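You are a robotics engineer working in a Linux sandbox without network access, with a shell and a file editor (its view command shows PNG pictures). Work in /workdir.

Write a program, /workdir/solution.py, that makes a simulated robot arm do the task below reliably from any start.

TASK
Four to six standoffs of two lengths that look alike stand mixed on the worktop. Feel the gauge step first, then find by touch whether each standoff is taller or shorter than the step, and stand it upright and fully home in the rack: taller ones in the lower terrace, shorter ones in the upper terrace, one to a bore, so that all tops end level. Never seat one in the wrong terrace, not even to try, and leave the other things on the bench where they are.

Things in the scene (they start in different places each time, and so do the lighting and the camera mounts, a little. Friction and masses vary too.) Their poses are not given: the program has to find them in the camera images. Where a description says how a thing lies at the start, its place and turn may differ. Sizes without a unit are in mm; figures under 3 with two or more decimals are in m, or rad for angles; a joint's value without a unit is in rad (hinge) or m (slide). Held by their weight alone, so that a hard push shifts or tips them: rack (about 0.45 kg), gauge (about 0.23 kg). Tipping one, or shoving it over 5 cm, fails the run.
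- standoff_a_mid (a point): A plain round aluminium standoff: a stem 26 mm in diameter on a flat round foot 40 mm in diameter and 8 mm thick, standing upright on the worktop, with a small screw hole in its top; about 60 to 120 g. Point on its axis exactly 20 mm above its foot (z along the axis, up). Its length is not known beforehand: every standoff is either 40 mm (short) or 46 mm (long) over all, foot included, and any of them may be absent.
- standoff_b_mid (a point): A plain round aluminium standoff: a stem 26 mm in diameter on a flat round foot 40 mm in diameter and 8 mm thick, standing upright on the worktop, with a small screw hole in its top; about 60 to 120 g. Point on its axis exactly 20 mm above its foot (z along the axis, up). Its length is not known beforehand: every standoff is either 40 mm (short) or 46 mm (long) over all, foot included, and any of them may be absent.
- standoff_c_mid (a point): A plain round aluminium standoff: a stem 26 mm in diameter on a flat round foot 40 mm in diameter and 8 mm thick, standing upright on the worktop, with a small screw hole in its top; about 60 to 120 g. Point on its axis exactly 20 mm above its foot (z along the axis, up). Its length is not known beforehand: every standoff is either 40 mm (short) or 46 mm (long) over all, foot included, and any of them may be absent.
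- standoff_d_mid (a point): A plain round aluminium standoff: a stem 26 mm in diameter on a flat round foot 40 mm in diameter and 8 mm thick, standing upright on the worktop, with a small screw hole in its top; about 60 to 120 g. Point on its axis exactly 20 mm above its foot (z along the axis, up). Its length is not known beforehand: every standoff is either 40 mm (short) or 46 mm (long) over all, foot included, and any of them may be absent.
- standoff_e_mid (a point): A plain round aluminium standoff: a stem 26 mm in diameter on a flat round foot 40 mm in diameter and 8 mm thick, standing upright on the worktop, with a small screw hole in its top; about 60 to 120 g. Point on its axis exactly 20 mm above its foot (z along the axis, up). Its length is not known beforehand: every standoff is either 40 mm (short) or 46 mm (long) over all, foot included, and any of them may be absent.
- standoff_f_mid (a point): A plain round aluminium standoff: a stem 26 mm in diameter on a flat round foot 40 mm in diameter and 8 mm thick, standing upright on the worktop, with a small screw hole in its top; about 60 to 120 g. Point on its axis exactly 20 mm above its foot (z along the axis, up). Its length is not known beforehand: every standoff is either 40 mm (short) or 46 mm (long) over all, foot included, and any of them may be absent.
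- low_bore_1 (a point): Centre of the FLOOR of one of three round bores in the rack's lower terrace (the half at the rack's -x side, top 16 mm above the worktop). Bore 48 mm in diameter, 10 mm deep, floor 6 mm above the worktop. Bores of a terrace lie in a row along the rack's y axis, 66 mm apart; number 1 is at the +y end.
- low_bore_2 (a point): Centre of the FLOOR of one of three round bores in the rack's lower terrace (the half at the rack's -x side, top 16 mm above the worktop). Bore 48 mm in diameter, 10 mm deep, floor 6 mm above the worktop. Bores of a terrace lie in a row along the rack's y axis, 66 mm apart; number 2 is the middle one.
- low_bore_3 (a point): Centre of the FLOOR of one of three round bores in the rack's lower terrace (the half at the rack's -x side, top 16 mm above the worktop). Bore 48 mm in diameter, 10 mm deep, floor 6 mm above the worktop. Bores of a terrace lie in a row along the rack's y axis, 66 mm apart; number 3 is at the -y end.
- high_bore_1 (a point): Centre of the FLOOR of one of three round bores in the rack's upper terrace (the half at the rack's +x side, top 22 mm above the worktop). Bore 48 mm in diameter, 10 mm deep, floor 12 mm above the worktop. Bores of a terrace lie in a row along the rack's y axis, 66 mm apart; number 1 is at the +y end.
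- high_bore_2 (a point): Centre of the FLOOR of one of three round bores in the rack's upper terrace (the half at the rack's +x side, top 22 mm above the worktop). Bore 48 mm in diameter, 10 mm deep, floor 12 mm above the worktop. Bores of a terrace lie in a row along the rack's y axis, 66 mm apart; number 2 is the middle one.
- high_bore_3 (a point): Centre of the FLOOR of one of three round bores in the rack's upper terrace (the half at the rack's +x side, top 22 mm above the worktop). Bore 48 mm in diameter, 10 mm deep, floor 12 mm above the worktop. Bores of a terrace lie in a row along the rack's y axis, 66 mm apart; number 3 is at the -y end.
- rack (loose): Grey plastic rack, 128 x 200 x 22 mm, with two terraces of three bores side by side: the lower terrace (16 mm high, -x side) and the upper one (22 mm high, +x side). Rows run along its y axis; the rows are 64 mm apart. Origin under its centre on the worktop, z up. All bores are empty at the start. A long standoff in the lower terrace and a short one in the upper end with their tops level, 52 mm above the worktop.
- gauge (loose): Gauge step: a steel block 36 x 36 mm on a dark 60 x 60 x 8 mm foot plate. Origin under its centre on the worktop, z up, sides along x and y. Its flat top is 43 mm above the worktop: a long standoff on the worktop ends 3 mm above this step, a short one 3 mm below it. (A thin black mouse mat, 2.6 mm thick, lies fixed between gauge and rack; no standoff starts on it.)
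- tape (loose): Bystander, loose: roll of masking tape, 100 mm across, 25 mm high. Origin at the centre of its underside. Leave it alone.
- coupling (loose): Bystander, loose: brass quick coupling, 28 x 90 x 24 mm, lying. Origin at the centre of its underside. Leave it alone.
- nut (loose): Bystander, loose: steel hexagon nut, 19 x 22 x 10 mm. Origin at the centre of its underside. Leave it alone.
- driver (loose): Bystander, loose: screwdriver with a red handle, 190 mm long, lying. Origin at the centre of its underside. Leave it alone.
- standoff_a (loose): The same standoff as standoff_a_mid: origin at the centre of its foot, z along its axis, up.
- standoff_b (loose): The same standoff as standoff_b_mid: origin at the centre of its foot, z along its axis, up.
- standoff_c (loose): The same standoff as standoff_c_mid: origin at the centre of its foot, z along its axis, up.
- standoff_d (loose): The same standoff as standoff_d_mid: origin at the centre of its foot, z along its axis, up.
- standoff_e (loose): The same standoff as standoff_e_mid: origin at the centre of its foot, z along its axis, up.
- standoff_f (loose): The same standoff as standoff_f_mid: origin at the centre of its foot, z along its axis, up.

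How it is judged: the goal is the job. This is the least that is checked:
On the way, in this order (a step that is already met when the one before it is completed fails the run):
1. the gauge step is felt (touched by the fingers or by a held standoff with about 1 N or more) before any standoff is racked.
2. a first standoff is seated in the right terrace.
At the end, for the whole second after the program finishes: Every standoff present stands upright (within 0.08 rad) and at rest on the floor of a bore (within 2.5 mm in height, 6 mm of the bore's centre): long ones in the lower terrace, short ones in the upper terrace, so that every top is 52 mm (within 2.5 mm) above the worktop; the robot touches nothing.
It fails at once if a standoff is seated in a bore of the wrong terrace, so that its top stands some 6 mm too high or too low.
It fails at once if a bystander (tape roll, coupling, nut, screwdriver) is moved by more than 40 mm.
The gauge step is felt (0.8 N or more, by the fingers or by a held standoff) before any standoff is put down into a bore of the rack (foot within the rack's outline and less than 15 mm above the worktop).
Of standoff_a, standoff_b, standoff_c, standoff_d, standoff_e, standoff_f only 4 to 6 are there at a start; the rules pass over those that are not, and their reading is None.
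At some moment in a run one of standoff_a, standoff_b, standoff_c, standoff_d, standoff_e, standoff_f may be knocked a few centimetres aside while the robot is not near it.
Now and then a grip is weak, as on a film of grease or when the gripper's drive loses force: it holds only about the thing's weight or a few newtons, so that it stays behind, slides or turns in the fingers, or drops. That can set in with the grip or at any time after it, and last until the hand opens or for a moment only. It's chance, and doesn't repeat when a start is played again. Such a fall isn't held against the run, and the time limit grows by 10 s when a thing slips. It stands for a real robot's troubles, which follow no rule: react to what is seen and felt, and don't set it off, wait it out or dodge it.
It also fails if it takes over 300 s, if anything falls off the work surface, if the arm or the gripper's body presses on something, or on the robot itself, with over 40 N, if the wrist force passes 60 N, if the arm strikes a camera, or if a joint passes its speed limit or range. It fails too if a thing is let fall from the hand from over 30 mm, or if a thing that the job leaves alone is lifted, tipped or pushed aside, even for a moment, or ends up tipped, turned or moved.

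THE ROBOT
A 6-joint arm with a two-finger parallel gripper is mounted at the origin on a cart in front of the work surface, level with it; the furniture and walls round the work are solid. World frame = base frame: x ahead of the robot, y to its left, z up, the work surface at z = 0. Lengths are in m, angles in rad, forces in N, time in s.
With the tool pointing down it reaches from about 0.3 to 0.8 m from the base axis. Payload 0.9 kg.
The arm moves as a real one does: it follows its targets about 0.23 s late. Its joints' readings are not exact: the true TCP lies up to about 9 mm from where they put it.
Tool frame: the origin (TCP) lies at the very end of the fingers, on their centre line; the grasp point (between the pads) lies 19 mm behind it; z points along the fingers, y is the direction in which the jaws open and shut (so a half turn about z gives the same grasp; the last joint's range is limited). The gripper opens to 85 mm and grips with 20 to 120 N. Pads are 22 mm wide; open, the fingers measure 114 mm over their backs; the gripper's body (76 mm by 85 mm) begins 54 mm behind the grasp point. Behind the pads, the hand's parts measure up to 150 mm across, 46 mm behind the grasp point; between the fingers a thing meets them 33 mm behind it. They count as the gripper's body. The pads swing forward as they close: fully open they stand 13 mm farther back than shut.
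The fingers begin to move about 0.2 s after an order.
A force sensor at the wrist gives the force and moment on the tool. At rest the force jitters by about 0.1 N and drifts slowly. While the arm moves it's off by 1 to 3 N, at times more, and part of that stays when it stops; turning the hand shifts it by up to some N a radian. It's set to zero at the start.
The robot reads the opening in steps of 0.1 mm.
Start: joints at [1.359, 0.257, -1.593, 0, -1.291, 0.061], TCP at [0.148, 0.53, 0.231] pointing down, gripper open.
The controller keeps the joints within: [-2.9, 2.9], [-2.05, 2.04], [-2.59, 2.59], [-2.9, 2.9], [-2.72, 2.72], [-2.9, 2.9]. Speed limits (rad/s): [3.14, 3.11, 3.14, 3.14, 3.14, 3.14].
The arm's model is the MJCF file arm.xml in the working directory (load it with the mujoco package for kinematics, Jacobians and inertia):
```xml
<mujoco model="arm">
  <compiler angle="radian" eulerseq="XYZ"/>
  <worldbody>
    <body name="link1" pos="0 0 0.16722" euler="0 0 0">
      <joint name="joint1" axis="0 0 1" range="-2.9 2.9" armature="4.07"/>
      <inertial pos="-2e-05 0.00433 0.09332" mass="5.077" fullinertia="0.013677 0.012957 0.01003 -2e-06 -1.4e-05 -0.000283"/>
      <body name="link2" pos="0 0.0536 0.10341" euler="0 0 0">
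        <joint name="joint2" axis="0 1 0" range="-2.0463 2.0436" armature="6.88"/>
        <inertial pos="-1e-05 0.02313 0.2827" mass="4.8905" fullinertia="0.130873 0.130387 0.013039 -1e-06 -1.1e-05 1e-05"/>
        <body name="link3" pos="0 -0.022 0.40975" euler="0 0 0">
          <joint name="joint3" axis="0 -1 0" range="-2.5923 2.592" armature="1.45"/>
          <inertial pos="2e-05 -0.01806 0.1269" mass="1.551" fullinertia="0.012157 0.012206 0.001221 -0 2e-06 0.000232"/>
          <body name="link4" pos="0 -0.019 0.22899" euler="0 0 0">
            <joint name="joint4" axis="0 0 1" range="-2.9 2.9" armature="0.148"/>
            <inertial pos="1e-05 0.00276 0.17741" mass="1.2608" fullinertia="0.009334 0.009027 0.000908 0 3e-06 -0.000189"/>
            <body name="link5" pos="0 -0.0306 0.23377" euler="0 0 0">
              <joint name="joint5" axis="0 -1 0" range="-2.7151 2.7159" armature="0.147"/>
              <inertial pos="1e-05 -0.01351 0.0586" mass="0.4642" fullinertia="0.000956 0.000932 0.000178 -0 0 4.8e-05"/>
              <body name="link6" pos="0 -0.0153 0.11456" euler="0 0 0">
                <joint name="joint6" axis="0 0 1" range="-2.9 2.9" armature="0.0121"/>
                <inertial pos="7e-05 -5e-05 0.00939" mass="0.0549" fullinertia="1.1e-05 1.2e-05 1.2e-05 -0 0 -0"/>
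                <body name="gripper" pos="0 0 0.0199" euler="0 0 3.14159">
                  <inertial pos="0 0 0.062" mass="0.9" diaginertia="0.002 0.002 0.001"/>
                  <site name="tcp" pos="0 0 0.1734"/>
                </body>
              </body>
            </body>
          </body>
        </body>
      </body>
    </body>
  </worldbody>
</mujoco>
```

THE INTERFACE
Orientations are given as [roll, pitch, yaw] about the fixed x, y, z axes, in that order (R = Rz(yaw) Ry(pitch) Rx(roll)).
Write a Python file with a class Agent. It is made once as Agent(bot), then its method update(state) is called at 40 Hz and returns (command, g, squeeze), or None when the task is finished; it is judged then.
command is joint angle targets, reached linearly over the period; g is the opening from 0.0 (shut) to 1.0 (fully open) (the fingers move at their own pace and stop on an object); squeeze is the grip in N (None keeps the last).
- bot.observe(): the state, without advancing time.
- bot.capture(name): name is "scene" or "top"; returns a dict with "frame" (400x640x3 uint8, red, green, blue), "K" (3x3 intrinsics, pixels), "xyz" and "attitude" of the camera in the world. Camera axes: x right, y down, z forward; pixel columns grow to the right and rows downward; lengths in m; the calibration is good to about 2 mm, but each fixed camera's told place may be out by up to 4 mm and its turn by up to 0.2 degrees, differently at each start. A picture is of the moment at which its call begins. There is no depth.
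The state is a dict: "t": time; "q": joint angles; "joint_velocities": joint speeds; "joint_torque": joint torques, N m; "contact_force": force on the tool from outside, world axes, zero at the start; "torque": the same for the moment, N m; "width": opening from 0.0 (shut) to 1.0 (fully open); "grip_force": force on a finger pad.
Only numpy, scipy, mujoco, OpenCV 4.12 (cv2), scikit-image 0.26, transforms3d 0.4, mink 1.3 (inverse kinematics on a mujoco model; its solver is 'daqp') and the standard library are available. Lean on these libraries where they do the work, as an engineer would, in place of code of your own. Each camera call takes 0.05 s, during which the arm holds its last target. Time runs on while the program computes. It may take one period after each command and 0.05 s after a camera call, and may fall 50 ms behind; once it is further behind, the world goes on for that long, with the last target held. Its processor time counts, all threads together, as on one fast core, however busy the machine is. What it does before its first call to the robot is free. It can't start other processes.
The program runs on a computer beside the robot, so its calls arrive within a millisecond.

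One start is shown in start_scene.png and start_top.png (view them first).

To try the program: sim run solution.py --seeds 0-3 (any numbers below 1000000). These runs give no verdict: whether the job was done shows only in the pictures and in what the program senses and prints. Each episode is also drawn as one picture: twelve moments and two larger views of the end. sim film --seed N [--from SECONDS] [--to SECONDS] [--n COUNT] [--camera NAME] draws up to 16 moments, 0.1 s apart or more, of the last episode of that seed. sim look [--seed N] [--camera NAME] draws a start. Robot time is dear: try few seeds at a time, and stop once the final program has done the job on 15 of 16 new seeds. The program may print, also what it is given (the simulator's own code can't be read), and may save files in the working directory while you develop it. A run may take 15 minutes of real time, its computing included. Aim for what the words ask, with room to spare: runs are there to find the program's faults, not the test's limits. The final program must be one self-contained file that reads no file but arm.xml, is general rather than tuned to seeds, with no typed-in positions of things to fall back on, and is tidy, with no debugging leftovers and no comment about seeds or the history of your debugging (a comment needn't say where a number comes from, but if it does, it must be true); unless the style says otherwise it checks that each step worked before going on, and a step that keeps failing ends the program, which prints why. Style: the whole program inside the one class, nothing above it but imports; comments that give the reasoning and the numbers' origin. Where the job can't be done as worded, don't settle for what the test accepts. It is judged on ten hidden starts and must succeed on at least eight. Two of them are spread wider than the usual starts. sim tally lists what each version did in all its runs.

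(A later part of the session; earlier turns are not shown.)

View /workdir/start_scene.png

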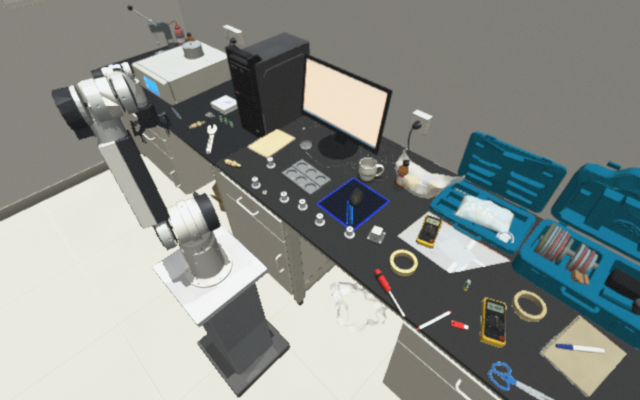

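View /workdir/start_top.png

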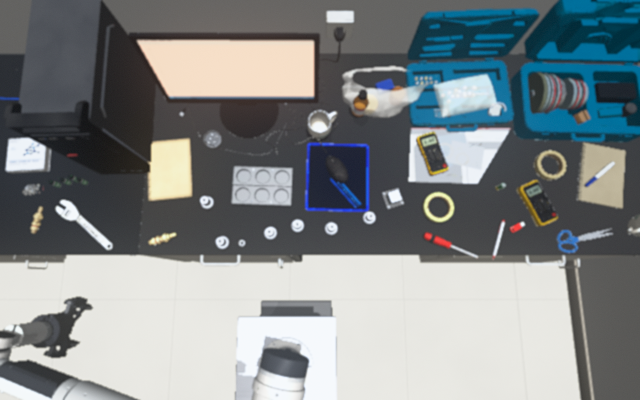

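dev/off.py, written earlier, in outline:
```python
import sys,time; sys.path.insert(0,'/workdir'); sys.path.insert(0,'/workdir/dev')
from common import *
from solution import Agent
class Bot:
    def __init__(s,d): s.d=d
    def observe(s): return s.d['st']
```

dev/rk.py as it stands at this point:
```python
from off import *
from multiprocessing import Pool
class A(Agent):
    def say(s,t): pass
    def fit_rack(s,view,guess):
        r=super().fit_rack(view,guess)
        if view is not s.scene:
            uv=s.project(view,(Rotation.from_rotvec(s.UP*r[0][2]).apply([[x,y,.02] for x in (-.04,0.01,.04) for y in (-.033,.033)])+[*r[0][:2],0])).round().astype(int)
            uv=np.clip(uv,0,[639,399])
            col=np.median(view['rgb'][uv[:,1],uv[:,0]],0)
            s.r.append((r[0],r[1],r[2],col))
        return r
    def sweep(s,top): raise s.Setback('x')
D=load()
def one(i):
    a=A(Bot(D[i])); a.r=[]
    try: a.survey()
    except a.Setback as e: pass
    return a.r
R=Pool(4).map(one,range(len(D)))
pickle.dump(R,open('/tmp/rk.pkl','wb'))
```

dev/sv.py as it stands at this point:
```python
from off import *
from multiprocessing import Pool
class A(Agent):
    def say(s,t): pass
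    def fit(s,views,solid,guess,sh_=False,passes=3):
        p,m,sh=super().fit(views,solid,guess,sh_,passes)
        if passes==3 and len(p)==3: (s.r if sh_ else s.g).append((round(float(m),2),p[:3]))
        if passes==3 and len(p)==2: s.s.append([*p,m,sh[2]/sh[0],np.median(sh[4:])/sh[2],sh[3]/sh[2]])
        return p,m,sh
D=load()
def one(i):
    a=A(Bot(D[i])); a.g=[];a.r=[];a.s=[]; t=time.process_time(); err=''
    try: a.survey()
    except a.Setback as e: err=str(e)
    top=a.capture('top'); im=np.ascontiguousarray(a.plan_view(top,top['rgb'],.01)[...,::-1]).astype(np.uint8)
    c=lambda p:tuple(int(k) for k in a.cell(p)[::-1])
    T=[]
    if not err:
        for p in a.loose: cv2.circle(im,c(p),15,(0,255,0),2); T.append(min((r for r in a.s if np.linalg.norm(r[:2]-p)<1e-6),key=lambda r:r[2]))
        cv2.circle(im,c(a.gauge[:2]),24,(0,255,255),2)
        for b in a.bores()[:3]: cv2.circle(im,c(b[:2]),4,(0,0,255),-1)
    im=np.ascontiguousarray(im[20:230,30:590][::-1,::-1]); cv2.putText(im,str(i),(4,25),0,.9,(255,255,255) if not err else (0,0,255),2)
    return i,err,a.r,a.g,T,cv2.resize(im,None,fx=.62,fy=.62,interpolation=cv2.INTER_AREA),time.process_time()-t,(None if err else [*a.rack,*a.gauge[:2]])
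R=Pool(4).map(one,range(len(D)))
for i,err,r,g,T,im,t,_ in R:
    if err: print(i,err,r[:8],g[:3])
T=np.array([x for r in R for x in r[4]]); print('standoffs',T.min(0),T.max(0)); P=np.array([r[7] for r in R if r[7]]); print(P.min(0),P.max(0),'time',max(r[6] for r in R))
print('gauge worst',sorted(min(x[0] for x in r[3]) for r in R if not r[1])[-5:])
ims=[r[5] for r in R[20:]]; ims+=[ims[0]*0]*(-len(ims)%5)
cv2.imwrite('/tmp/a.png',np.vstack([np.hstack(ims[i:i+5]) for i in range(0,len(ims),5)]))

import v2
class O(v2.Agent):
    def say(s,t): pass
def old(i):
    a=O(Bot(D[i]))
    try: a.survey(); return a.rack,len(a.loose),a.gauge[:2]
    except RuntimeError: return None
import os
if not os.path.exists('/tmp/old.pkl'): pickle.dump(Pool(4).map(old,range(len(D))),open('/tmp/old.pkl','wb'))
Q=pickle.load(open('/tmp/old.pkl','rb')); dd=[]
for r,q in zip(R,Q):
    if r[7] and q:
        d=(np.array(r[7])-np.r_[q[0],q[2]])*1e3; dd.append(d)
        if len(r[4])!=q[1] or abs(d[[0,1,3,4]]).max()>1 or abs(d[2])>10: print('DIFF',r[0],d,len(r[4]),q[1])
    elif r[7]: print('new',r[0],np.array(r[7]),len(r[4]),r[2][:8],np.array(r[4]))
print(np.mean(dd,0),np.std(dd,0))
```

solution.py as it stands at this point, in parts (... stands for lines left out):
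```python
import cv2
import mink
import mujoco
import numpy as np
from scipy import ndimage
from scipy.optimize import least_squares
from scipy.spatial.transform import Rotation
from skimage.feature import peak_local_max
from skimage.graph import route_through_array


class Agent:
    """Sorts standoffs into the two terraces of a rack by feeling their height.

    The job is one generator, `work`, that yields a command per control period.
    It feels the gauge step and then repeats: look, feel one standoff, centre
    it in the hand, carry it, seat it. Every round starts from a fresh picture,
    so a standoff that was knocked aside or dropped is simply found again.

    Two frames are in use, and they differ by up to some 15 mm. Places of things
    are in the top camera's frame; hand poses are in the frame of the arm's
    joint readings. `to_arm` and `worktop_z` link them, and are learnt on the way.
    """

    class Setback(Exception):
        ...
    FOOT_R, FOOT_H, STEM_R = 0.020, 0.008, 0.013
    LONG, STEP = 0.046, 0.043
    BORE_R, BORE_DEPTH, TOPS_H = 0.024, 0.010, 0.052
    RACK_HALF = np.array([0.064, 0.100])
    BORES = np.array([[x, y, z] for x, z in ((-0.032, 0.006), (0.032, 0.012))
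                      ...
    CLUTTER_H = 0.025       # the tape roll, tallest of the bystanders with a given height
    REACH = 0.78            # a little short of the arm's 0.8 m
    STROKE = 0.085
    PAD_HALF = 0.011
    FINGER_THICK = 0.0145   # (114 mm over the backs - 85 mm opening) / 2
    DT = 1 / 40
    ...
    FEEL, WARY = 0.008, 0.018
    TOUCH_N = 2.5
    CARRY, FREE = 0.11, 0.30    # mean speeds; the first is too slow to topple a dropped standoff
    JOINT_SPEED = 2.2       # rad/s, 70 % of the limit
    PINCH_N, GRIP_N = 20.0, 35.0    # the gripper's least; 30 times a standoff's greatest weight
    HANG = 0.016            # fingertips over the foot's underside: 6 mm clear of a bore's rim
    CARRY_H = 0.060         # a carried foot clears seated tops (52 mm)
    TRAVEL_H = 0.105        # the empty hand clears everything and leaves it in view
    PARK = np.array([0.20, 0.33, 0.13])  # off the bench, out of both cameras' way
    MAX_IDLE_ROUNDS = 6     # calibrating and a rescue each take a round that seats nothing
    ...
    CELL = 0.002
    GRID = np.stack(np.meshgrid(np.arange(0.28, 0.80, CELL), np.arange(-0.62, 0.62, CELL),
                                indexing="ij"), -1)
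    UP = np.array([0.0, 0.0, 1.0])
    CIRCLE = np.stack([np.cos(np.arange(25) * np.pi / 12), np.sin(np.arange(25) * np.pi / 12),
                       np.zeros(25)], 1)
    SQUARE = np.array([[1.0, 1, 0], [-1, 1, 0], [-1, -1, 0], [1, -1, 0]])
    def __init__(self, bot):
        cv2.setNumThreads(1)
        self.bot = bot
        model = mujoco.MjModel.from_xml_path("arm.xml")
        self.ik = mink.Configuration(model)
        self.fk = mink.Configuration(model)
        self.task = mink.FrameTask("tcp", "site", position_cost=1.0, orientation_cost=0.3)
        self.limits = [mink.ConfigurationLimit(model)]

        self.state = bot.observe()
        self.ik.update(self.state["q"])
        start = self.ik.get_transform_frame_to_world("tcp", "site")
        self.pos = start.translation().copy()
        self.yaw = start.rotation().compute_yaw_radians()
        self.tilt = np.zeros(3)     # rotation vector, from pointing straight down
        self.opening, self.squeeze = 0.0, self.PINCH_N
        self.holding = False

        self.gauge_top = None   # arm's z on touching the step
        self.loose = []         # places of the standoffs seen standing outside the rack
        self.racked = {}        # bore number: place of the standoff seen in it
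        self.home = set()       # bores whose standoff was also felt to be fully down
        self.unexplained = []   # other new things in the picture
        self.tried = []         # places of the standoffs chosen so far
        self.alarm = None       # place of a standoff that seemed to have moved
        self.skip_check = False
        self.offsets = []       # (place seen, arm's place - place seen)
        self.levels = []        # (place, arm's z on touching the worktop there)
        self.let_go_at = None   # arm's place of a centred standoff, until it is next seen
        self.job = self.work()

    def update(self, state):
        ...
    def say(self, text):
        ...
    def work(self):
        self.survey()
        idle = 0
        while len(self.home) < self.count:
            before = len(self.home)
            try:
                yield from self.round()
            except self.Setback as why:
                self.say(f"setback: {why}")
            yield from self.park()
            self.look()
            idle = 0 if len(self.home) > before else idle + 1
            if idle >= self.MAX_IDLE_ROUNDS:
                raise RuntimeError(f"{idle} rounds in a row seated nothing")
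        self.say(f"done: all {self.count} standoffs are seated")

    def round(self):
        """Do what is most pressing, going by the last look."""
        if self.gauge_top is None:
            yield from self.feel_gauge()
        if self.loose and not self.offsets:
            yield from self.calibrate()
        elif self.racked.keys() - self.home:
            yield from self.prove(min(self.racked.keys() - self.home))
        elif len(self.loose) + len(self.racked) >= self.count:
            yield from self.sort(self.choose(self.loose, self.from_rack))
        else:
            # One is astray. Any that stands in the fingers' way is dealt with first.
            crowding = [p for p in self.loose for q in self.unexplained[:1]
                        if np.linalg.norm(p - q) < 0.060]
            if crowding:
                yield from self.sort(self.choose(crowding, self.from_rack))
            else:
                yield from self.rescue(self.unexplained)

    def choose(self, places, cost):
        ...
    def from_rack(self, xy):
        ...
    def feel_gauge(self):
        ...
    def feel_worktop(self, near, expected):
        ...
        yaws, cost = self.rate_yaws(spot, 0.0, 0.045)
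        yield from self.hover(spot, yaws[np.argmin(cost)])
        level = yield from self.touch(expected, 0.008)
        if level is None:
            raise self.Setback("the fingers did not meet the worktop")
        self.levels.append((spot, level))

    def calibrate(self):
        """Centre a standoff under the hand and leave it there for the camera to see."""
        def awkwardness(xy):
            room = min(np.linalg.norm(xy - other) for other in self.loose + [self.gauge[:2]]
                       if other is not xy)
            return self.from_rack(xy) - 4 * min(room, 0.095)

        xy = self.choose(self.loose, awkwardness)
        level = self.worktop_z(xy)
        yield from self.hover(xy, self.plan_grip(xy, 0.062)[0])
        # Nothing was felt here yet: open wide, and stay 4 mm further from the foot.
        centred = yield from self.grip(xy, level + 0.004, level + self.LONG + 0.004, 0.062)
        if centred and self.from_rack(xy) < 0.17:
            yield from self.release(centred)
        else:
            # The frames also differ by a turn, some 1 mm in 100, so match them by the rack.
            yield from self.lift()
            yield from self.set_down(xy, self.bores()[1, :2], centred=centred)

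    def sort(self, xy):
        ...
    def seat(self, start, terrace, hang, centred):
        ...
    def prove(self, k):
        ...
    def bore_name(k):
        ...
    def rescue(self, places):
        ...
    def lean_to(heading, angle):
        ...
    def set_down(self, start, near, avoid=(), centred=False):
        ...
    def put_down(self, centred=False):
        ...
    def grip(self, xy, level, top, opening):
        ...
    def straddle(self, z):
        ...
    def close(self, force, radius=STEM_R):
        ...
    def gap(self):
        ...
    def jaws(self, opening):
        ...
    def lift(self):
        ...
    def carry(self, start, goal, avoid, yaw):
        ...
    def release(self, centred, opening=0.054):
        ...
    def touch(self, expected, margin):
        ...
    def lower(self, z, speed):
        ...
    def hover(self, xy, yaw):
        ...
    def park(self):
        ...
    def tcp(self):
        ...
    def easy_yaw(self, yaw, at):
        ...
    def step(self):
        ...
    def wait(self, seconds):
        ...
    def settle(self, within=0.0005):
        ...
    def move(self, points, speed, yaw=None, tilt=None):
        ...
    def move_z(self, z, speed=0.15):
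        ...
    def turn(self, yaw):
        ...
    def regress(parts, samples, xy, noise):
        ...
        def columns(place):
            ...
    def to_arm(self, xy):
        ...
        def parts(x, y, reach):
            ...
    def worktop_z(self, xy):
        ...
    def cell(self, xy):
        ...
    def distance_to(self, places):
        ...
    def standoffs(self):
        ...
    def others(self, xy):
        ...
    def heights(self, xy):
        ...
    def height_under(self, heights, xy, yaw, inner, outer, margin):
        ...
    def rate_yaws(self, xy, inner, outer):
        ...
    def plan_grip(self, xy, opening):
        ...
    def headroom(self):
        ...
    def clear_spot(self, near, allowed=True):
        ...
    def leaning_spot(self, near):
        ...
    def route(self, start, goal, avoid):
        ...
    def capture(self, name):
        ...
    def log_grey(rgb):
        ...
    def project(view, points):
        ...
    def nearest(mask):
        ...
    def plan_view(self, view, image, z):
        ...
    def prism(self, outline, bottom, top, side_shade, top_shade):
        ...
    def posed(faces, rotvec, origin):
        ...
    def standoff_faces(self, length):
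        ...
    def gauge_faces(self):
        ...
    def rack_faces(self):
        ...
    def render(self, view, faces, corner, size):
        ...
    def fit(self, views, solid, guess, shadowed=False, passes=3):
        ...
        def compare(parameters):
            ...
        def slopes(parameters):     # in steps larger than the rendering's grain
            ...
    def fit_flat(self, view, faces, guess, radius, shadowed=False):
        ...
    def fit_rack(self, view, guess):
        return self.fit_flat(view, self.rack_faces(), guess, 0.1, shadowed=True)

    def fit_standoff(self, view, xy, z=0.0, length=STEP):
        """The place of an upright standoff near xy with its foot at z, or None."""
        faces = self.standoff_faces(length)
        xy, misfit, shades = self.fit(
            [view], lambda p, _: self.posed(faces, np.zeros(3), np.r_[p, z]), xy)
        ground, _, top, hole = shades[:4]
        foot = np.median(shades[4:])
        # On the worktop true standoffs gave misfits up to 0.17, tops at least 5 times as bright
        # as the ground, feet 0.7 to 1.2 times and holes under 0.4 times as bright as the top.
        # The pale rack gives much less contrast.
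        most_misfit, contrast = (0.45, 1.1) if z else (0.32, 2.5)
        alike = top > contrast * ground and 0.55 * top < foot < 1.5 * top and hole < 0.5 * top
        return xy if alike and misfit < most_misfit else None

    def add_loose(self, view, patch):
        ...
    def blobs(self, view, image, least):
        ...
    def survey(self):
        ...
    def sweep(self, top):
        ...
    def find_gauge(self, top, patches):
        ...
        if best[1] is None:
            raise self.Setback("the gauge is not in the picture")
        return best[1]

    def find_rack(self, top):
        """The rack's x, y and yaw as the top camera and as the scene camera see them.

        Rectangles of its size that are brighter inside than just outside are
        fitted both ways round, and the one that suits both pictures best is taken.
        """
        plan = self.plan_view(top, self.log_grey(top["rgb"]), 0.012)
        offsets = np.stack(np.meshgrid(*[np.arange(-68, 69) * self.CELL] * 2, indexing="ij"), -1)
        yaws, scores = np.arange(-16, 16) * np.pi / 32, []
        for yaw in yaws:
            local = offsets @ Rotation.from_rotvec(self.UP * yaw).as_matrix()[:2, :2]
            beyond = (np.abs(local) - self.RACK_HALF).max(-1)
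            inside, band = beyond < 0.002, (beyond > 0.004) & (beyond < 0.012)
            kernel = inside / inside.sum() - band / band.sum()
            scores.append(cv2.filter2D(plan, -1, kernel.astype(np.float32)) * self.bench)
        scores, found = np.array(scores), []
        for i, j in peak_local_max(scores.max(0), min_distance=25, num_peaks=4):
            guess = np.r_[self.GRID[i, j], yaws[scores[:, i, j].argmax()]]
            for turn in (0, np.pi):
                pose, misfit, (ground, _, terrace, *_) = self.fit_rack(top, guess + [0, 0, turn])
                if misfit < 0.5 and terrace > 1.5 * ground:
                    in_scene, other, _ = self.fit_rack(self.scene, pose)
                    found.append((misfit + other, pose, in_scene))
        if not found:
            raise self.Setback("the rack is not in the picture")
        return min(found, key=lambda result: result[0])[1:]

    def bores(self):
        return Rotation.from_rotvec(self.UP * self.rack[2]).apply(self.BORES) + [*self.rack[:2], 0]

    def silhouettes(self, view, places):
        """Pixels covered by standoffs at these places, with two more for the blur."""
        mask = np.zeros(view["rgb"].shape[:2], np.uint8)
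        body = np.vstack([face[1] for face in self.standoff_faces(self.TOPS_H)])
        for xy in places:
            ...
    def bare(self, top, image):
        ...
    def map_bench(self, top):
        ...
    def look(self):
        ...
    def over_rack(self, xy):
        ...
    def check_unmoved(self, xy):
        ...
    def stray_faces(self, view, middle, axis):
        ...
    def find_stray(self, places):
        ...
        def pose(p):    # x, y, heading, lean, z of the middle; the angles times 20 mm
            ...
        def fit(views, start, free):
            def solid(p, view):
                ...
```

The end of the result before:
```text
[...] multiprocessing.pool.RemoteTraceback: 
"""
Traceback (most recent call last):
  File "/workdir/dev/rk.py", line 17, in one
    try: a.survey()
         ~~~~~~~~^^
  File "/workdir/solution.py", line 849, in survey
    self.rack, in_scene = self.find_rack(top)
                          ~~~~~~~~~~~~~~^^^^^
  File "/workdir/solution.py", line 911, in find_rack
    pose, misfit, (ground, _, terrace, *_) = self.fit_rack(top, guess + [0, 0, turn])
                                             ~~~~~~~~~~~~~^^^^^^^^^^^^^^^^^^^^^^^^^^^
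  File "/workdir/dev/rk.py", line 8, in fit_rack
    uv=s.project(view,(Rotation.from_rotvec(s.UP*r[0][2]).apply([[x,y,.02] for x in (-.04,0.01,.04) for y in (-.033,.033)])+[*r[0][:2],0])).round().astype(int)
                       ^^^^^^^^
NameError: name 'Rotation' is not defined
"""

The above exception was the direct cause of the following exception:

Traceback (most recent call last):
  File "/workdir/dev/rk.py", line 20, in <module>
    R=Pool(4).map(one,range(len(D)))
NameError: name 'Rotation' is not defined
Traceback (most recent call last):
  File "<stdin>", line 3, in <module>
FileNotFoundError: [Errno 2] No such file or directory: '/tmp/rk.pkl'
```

```bash
cd /workdir && sed -i '1a from scipy.spatial.transform import Rotation' dev/rk.py && OMP_NUM_THREADS=1 python3 dev/rk.py; cat > dev/rk2.py <<'E'
import pickle,numpy as np
np.set_printoptions(precision=2,suppress=True,linewidth=200)
R=pickle.load(open('/tmp/rk.pkl','rb')); Q=pickle.load(open('/tmp/old.pkl','rb'))
hard={20:(0.597,0.077,-0.008),25:(0.549,0.090,0.257),55:(0.611,0.123,0.109),79:(0.576,0.154,0.26)}
T=[];F=[]
for i,(r,q) in enumerate(zip(R,Q)):
    t=np.array(hard[i]) if i in hard else q[0]
    for k,(p,m,sh,col) in enumerate(r):
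        row=[i,k//2,m,sh[2]/sh[0],sh[1]/sh[2],sh[3]/sh[2],sh[4]/sh[2],col.min()/col.max(),col[2]/col[0]]
        d=np.linalg.norm(p[:2]-t[:2])
        if d<.01 and np.cos(p[2]-t[2])>0: T.append(row)
        elif d>.05 and m<.5 and sh[2]>1.5*sh[0]: F.append(row)
T=np.array(T);F=np.array(F)
print(len(T),len(F))
for X in T,F: print(np.percentile(X,[0,5,50,95,100],axis=0))
E
python3 dev/rk2.py
```

```text
81 165
[[ 0.    0.    0.14  3.84  0.04  0.08  0.92  0.91  0.92]
 [ 4.    0.    0.16  4.06  0.22  0.17  0.93  0.93  0.94]
 [40.    0.    0.19  5.24  0.44  0.4   0.97  0.96  1.  ]
 [76.    0.    0.26  6.72  0.66  0.65  0.98  0.98  1.07]
 [80.    1.    0.36  7.45  0.82  0.86  0.99  0.99  1.1 ]]
[[ 0.    0.    0.21  1.51  0.11  0.95  0.99  0.64  0.64]
 [ 4.    1.    0.22  2.25  0.9   0.99  1.    0.66  0.66]
 [41.    1.    0.27  2.69  1.05  1.    1.    0.71  0.71]
 [76.    1.    0.38  3.27  1.29  1.01  1.    0.79  0.79]
 [80.    3.    0.49  3.55  1.35  1.14  1.04  0.95  1.05]]
```

```bash
cd /workdir && python3 - <<'E'
s=open('solution.py').read()
s=s.replace('''        Rectangles of its size that are brighter inside than just outside are
        fitted both ways round, and the one that suits both pictures best is taken.
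        """
        plan = self.plan_view(top, self.log_grey(top["rgb"]), 0.012)
''','''        Rectangles of its size that are brighter inside than just outside are
        fitted both ways round, and the one that suits both pictures best is taken.
        The rack is grey, so colour counts against a rectangle: its channels differed
        by under a tenth, those of a notepad of much the same size by a fifth or more.
        """
        colours = self.plan_view(top, top["rgb"], 0.012)
        plan = self.log_grey(colours)
        colours = cv2.blur(colours, (40, 40))
''')
s=s.replace('''            guess = np.r_[self.GRID[i, j], yaws[scores[:, i, j].argmax()]]
''','''            guess = np.r_[self.GRID[i, j], yaws[scores[:, i, j].argmax()]]
            tint = np.ptp(colours[i, j]) / (colours[i, j].max() + 1)
''')
s=s.replace("found.append((misfit + other, pose, in_scene))","found.append((misfit + other + 3 * tint, pose, in_scene))")
open('solution.py','w').write(s)
E
OMP_NUM_THREADS=1 python3 dev/sv.py 2>&1 | cut -c1-400
```

```text
standoffs [ 0.381 -0.444  0.058  4.608  0.573 -0.239] [ 0.568  0.401  0.275 13.056  1.197  0.443]
[ 0.509  0.047 -0.295  0.445 -0.442] [ 0.623  0.201  0.302  0.595 -0.296] time 6.563468843999999
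gauge worst [0.15, 0.16, 0.17, 0.18, 0.2]
DIFF 9 [ 1.009  0.165 -1.238  0.027 -0.03 ] 6 6
new 20 [ 0.597  0.077 -0.008  0.538 -0.381] 5 [(0.22, array([ 0.597,  0.077, -0.001])), (0.3, array([ 0.603,  0.085, -0.001])), (0.35, array([0.598, 0.078, 0.315])), (0.65, array([0.602, 0.08 , 0.316])), (0.35, array([0.64 , 0.406, 0.16 ])), (0.32, array([0.643, 0.412, 0.168])), (0.33, array([0.64 , 0.41 , 0.472])), (0.32, array([0.642, 0.414, 0.472]))] [[ 0.455 -0.146  0.075  9.846  0.964 -0.066]
 [ 0.397 -0.273  0.077  9.838  0.996 -0.015]
 [ 0.456 -0.444  0.11  10.639  1.01  -0.038]
 [ 0.445 -0.054  0.067  8.683  0.964 -0.044]
 [ 0.522  0.232  0.18   5.332  1.143  0.023]]
new 25 [ 0.549  0.09   0.257  0.511 -0.347] 4 [(0.23, array([0.549, 0.09 , 0.026])), (0.31, array([0.55 , 0.094, 0.025])), (0.3, array([0.551, 0.09 , 0.34 ])), (0.47, array([0.554, 0.095, 0.344])), (0.71, array([0.602, 0.435, 0.008])), (0.52, array([0.598, 0.432, 0.322])), (0.39, array([ 0.665, -0.522, -0.003])), (0.65, array([ 0.662, -0.525,  0.308]))] [[ 0.417 -0.136  0.058 11.217  1.035  0.068]
 [ 0.433 -0.271  0.105  9.288  0.998 -0.089]
 [ 0.496  0.261  0.149 11.84   0.893  0.012]
 [ 0.419  0.018  0.087  7.677  1.014 -0.021]]
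new 55 [ 0.611  0.123  0.109  0.532 -0.355] 4 [(0.23, array([0.611, 0.123, 0.011])), (0.34, array([0.617, 0.14 , 0.01 ])), (0.31, array([0.612, 0.124, 0.326])), (0.49, array([0.605, 0.131, 0.323])), (0.31, array([ 0.645,  0.398, -0.147])), (0.43, array([ 0.648,  0.409, -0.147])), (0.25, array([0.643, 0.401, 0.167])), (0.34, array([0.647, 0.42 , 0.166]))] [[ 0.41   0.134  0.098 10.091  1.008  0.025
 [ 0.504  0.039  0.108  8.883  0.963 -0.003]
 [ 0.462 -0.128  0.069 10.231  1.014  0.103]
 [ 0.418  0.301  0.081  8.415  1.003 -0.016]]
DIFF 78 [1.477 0.464 1.058 0.    0.   ] 4 4
new 79 [ 0.576  0.154  0.259  0.548 -0.37 ] 4 [(0.25, array([0.576, 0.154, 0.026])), (0.35, array([0.574, 0.159, 0.024])), (0.31, array([0.577, 0.155, 0.341])), (0.52, array([0.572, 0.156, 0.347])), (0.31, array([ 0.641,  0.402, -0.147])), (0.25, array([ 0.638,  0.409, -0.157])), (0.28, array([0.641, 0.405, 0.167])), (0.31, array([0.636, 0.408, 0.166]))] [[ 0.443 -0.062  0.093 11.738  0.682 -0.057
 [ 0.474  0.085  0.109 10.734  0.573 -0.065]
 [ 0.485 -0.306  0.081  8.439  1.005 -0.002]
 [ 0.409 -0.236  0.275 12.011  0.778 -0.047]]
[0.424 0.235 0.018 0.    0.007] [0.174 0.125 1.285 0.045 0.038]
```

```bash
cd /workdir && python3 - <<'E'
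s=open('solution.py').read()
s=s.replace('''        return self.fit_flat(view, self.rack_faces(), guess, 0.1, shadowed=True)
''','''        """Fit the rack as crossed by a shadow and as evenly lit, and keep the better."""
        shadowed = self.fit_flat(view, self.rack_faces(), guess, 0.1, shadowed=True)
        even = self.fit_flat(view, self.rack_faces(), shadowed[0], 0.1)
        return min(shadowed, even, key=lambda result: result[1])
''')
s=s.replace("min_distance=25, num_peaks=4","min_distance=25, num_peaks=3")
open('solution.py','w').write(s)
E
OMP_NUM_THREADS=1 python3 dev/sv.py 2>&1 | cut -c1-100 | grep -v '^ \['
cat > dev/rk3.py <<'E'
from off import *
from multiprocessing import Pool
class A(Agent):
    def say(s,t): pass
    def fit_rack(s,view,guess):
        t=time.process_time();r=super().fit_rack(view,guess); s.r.append((view is s.scene,r[0],r[1],time.process_time()-t)); return r
    def sweep(s,top): raise s.Setback('x')
D=load()
def one(i):
    a=A(Bot(D[i])); a.r=[]
    try: a.survey()
    except a.Setback as e: pass
    good=[r for r in a.r if np.linalg.norm(r[1][:2]-a.rack[:2])<.03]
    right=[r for r in good if np.cos(r[1][2]-a.rack[2])>0]; wrong=[r for r in good if np.cos(r[1][2]-a.rack[2])<0]
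    return sum(r[2] for r in right),sum(r[2] for r in wrong) if len(wrong)==2 else 9,np.mean([r[3] for r in a.r]),*a.scene_shift[:2]*1e3
R=np.array(Pool(4).map(one,range(len(D))))
print(np.percentile(R,[0,50,100],axis=0)); print(np.sort(R[:,1]-R[:,0])[:10])
E
OMP_NUM_THREADS=1 python3 dev/rk3.py
```

```text
standoffs [ 0.381 -0.444  0.058  4.608  0.573 -0.239] [ 0.568  0.401  0.275 13.056  1.197  0.443]
[ 0.509  0.047 -0.295  0.445 -0.442] [ 0.623  0.2    0.302  0.595 -0.296] time 7.827774742999999
gauge worst [0.15, 0.15, 0.15, 0.16, 0.2]
new 20 [ 0.597  0.077 -0.008  0.538 -0.381] 5 [(0.22, array([ 0.597,  0.077, -0.001])), (0.3, array(
new 25 [ 0.549  0.09   0.257  0.511 -0.347] 4 [(0.23, array([0.549, 0.09 , 0.026])), (0.31, array([0
new 55 [ 0.611  0.123  0.109  0.532 -0.355] 4 [(0.23, array([0.611, 0.123, 0.011])), (0.34, array([0
DIFF 78 [1.477 0.464 1.058 0.    0.   ] 4 4
new 79 [ 0.576  0.154  0.259  0.548 -0.37 ] 4 [(0.25, array([0.576, 0.154, 0.026])), (0.35, array([0
[0.119 0.054 0.064 0.    0.007] [0.221 0.113 0.881 0.045 0.038]
[[  0.248   0.64    0.118 -11.21  -16.303]
 [  0.354   0.748   0.171  -0.043  -0.243]
 [  0.687   9.      0.252  11.509  10.271]]
[0.165 0.181 0.213 0.253 0.257 0.26  0.267 0.274 0.275 0.276]
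```

```bash
cd /workdir && python3 - <<'E'
s=open('solution.py').read()
def rep(a,b):
    global s
    assert s.count(a)==1,a
    s=s.replace(a,b)
rep('''        self.survey()
        idle = 0
''','''        try:
            self.survey()
        except self.Setback as why:
            self.say(f"setback: {why}")
            yield from self.park()      # the arm's shadow then lies elsewhere
            self.survey()
        idle = 0
''')
rep('''            self.look()
            idle = 0 if''','''            self.look()
            if len(self.home) == self.count < 6:
                self.sweep(self.capture("top"))     # a shadow may have hidden one at the start
            idle = 0 if''')
rep('''            yield from self.calibrate()
        elif self.racked.keys() - self.home:
''','''            yield from self.calibrate()
            return
        if not self.rack_felt:
            yield from self.feel_rack()
        if self.racked.keys() - self.home:
''')
rep('''        self.gauge_top = None   # arm's z on touching the step
''','''        self.gauge_top = None   # arm's z on touching the step
        self.rack_felt = False
''')
rep('''    def calibrate(self):
''','''    def feel_rack(self):
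        """Touch both terraces between two bores, as pictures tell them apart only faintly."""
        spots = self.on_rack([[-0.040, -0.033, 0], [0.040, -0.033, 0]])[:, :2]
        middle = self.BORES[:, 2].mean() + self.BORE_DEPTH      # half way between their heights
        tops = []
        for xy in spots:
            yield from self.hover(xy, self.rack[2])
            top = yield from self.touch(self.worktop_z(xy) + middle, 0.009)
            if top is None:
                raise self.Setback("the fingers did not meet the rack")
            tops.append(top - self.worktop_z(xy))
        rise = tops[1] - tops[0]
        self.say(f"terraces felt: {tops[0] * 1e3:.1f} and {tops[1] * 1e3:.1f} mm")
        if abs(abs(rise) - 0.006) > 0.002:
            raise self.Setback("the terraces did not feel 6 mm apart")
        if rise < 0:
            self.rack[2] += np.pi
        xy = spots.mean(0)
        self.levels.append((xy, self.worktop_z(xy) + np.mean(tops) - middle))
        self.rack_felt = True

    def calibrate(self):
''')
rep('''    def bores(self):
        return Rotation.from_rotvec(self.UP * self.rack[2]).apply(self.BORES) + [*self.rack[:2], 0]
''','''    def on_rack(self, points):
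        return Rotation.from_rotvec(self.UP * self.rack[2]).apply(points) + [*self.rack[:2], 0]

    def bores(self):
        return self.on_rack(self.BORES)
''')
rep('''        # On the worktop true standoffs gave misfits up to 0.17, tops at least 5 times as bright
        # as the ground, feet 0.7 to 1.2 times and holes under 0.4 times as bright as the top.
        # The pale rack gives much less contrast.
        most_misfit, contrast = (0.45, 1.1) if z else (0.32, 2.5)
        alike = top > contrast * ground and 0.55 * top < foot < 1.5 * top and hole < 0.5 * top
''','''        # On the worktop true standoffs gave misfits up to 0.28, tops over 4.5 times as bright
        # as the ground, feet 0.57 to 1.2 times and holes under 0.45 times as bright as the top.
        # The pale rack gives much less contrast.
        most_misfit, contrast = (0.45, 1.1) if z else (0.35, 2.5)
        alike = top > contrast * ground and 0.47 * top < foot < 1.5 * top and hole < 0.55 * top
''')
rep('''    It feels the gauge step and then repeats: look, feel one standoff, centre
    it in the hand, carry it, seat it. Every round starts from a fresh picture,
    so a standoff that was knocked aside or dropped is simply found again.
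''','''    It feels the gauge step and the rack's terraces, and then repeats: look, feel one
    standoff, centre it in the hand, carry it, seat it. Every round starts from a fresh
    picture, so a standoff that was knocked aside or dropped is simply found again.
''')
open('solution.py','w').write(s)
E
OMP_NUM_THREADS=1 python3 dev/sv.py 2>&1 | cut -c1-100 | grep -v '^ \['
cat > dev/fp.py <<'E'
from off import *
from multiprocessing import Pool
class A(Agent):
    def say(s,t): pass
    def fit(s,views,solid,guess,sh_=False,passes=3):
        p,m,sh=super().fit(views,solid,guess,sh_,passes)
        if passes==3 and len(p)==2 and np.isfinite(m): s.s.append([*p,m,sh[2]/sh[0],np.median(sh[4:])/sh[2],sh[3]/sh[2]])
        return p,m,sh
D=load()
def one(i):
    a=A(Bot(D[i])); a.s=[]; a.survey()
    return [[i]+r for r in a.s if min(np.linalg.norm(r[:2]-p) for p in a.loose)>.02]
R=np.array(sum(Pool(4).map(one,range(len(D))),[]))
m=np.stack([R[:,3]/.35,2.5/R[:,4].clip(1e-3),.47/R[:,5].clip(1e-3),R[:,5]/1.5,R[:,6]/.55],1).max(1)
o=np.argsort(m)[:15]; print(np.c_[R[o],m[o]])
E
OMP_NUM_THREADS=1 python3 dev/fp.py; cat dev/rel.py dev/mv.py
```

```text
standoffs [ 0.381 -0.444  0.058  4.608  0.573 -0.239] [ 0.568  0.401  0.275 13.056  1.197  0.443]
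[ 0.509  0.047 -0.295  0.445 -0.442] [ 0.623  0.2    0.302  0.595 -0.296] time 8.501432151
gauge worst [0.15, 0.15, 0.15, 0.16, 0.2]
new 20 [ 0.597  0.077 -0.008  0.538 -0.381] 5 [(0.22, array([ 0.597,  0.077, -0.001])), (0.3, array(
new 25 [ 0.549  0.09   0.257  0.511 -0.347] 4 [(0.23, array([0.549, 0.09 , 0.026])), (0.31, array([0
new 55 [ 0.611  0.123  0.109  0.532 -0.355] 4 [(0.23, array([0.611, 0.123, 0.011])), (0.34, array([0
DIFF 78 [1.477 0.464 1.058 0.    0.   ] 4 4
new 79 [ 0.576  0.154  0.259  0.548 -0.37 ] 4 [(0.25, array([0.576, 0.154, 0.026])), (0.35, array([0
[0.119 0.054 0.064 0.    0.007] [0.221 0.113 0.881 0.045 0.038]
[[78.     0.569 -0.184  0.354  2.478  0.857  0.535  1.013]
 [78.     0.569 -0.184  0.34   2.514  0.864  0.563  1.024]
 [66.     0.578 -0.186  0.362  2.578  0.577  0.239  1.034]
 [68.     0.553 -0.199  0.355  2.401  0.629  0.533  1.041]
 [66.     0.579 -0.186  0.367  2.631  0.577  0.347  1.05 ]
 [19.     0.572 -0.187  0.368  2.516  0.6    0.592  1.076]
 [25.     0.726  0.258  0.317  2.317  0.445  0.484  1.079]
 [78.     0.569 -0.185  0.379  2.557  0.838  0.585  1.082]
 [19.     0.572 -0.186  0.384  2.8    0.596  0.509  1.098]
 [ 0.     0.54  -0.205  0.385  2.26   0.622  0.499  1.106]
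 [28.     0.571 -0.185  0.377  2.641  0.687  0.611  1.111]
 [54.     0.572 -0.177  0.393  2.36   0.616  0.271  1.122]
 [64.     0.548 -0.202  0.351  2.226  0.662  0.607  1.123]
 [22.     0.556 -0.203  0.383  2.216  0.609  0.593  1.128]
 [ 0.     0.542 -0.204  0.395  2.354  0.628  0.417  1.13 ]]
from an import *
for f in sys.argv[1:]:
    a,log,shots,looks=replay(f); out=[]
    for l in looks[1:]:
        a.next=l; t=time.process_time(); a.look(); out.append('%d+%d/%d(%.1f)'%(len(a.loose),len(a.racked),len(a.unexplained),time.process_time()-t))
    print(a.count,' '.join(out))
from an import *
import glob
alarms=0;n=0
for f in sorted(glob.glob('data/run_17992236*')+glob.glob('data/run_17992249*')):
    a,log,shots,looks=replay(f)
    for i,s in enumerate(shots):
        if s['name']=='top': a.next=dict(scene=shots[i+1]); a.scene=a.capture('scene'); continue
        if shots[i-1]['name']=='top': continue
        a.next=dict(scene=s); a.loose=s['loose']; a.pos=s['pos']; n+=1
        try: a.check_unmoved(a.pos[:2])
        except a.Setback as e: print('false alarm',f,s['t'],e)
print(n,'checks')
a,log,shots,looks=replay(glob.glob('data/run_17992236109*')[0]); a.next=looks[1]; a.look()
for s in shots:
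    if 54<s['t']<60:
        a.next=dict(scene=s); a.pos=s['pos']
        try: a.check_unmoved(a.pos[:2]); print('missed')
        except a.Setback as e: print(s['t'],e)
```

```bash
cd /workdir && sed -i 's/else (0.35, 2.5)/else (0.34, 3.2)/' solution.py && sed -i 's#R\[:,3\]/.35,2.5/#R[:,3]/.34,3.2/#' dev/fp.py && OMP_NUM_THREADS=1 python3 dev/fp.py; cat dev/an.py; ls data | grep run_
```

```text
[[19.     0.572 -0.186  0.384  2.8    0.596  0.509  1.143]
 [16.     0.573 -0.18   0.396  2.696  0.829  0.416  1.187]
 [ 1.     0.572 -0.189  0.403  2.681  0.605  0.332  1.194]
 [28.     0.57  -0.186  0.396  2.65   0.582  0.472  1.208]
 [28.     0.571 -0.185  0.377  2.641  0.687  0.611  1.212]
 [66.     0.579 -0.186  0.367  2.631  0.577  0.347  1.216]
 [ 0.     0.571 -0.179  0.41   2.622  0.664  0.22   1.221]
 [21.     0.572 -0.187  0.415  2.617  0.596  0.542  1.223]
 [16.     0.572 -0.18   0.419  2.725  0.793  0.313  1.232]
 [66.     0.578 -0.186  0.362  2.578  0.577  0.239  1.241]
 [78.     0.569 -0.185  0.379  2.557  0.838  0.585  1.251]
 [39.     0.568 -0.187  0.429  2.84   0.562 -0.012  1.262]
 [32.     0.57  -0.187  0.383  2.61   0.665  0.697  1.267]
 [ 0.     0.571 -0.179  0.432  2.643  0.68   0.265  1.269]
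 [ 7.     0.544 -0.391  0.421  3.105  0.603  0.698  1.269]]
from off import *
class RB:
    def __init__(s,log): s.st=log[0]
    def observe(s): return s.st
class R(Agent):
    def capture(s,n):
        v=dict(s.next[n]['view']); v['rgb']=v['rgb'].astype(np.float32); return v
    def say(s,t): pass
def replay(f):
    log,shots,_=pickle.load(open(f,'rb')); a=R(RB(log))
    looks=[dict(top=s,scene=shots[i+1]) for i,s in enumerate(shots) if s['name']=='top']
    a.next=looks[0]; a.survey(); return a,log,shots,looks
if __name__=='__main__':
  ims=[]
  for f in sys.argv[1:]:
    a,log,shots,looks=replay(f); sc0=a.capture('scene')
    rs,m,_=a.fit_flat(sc0,a.rack_faces(),a.rack,.1); print('rack',a.rack,(rs-a.rack)*1e3,m)
    for p in a.loose:
        q=a.fit([sc0],lambda u:a.posed(a.standoff_faces(u[2]),np.zeros(3),np.r_[u[:2],0]),np.r_[p+(rs-a.rack)[:2],.043])
        print('  loose',p,(q[0][:2]-p)*1e3,q[0][2].round(4),q[1].round(2))
    a.next=looks[-1]; a.look(); top=a.capture('top'); top['empty']=a.empty; sc=a.capture('scene'); sc['empty']=sc0['rgb']
    B=a.bores(); r0=a.rack; a.rack=rs; Bs=a.bores(); a.rack=r0
    for k,p in a.racked.items():
        F=a.standoff_faces(.046 if k<3 else .04)
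        q=a.fit([sc],lambda u:a.posed(F,np.zeros(3),np.r_[u,B[k,2]]),Bs[k,:2])
        t=a.fit([top],lambda u:a.posed(F,np.zeros(3),np.r_[u,B[k,2]]),B[k,:2])
        print('  bore',k,(p-B[k,:2])*1e3,t[1].round(2),t[2][:4],'scene',(q[0]-Bs[k,:2])*1e3,q[1].round(2))
    for v in (top,sc):
        u,w=a.project(v,np.r_[a.rack[:2],.02]).astype(int); ims.append(cv2.resize(v['rgb'][w-30:w+30,u-42:u+42,::-1],None,fx=9,fy=9,interpolation=cv2.INTER_CUBIC))
  cv2.imwrite('/tmp/a.png',np.vstack([np.hstack(ims[i:i+2]) for i in range(0,len(ims),2)]))
run_1799223556397563176.pkl
run_1799223556674423754.pkl
run_1799223610636140431.pkl
run_1799223610961257903.pkl
run_1799224166673276030.pkl
run_1799224166804413672.pkl
run_1799224943518536949.pkl
run_1799224943520964113.pkl
run_1799224943568118412.pkl
run_1799224943612563743.pkl
run_1799226157837830856.pkl
```

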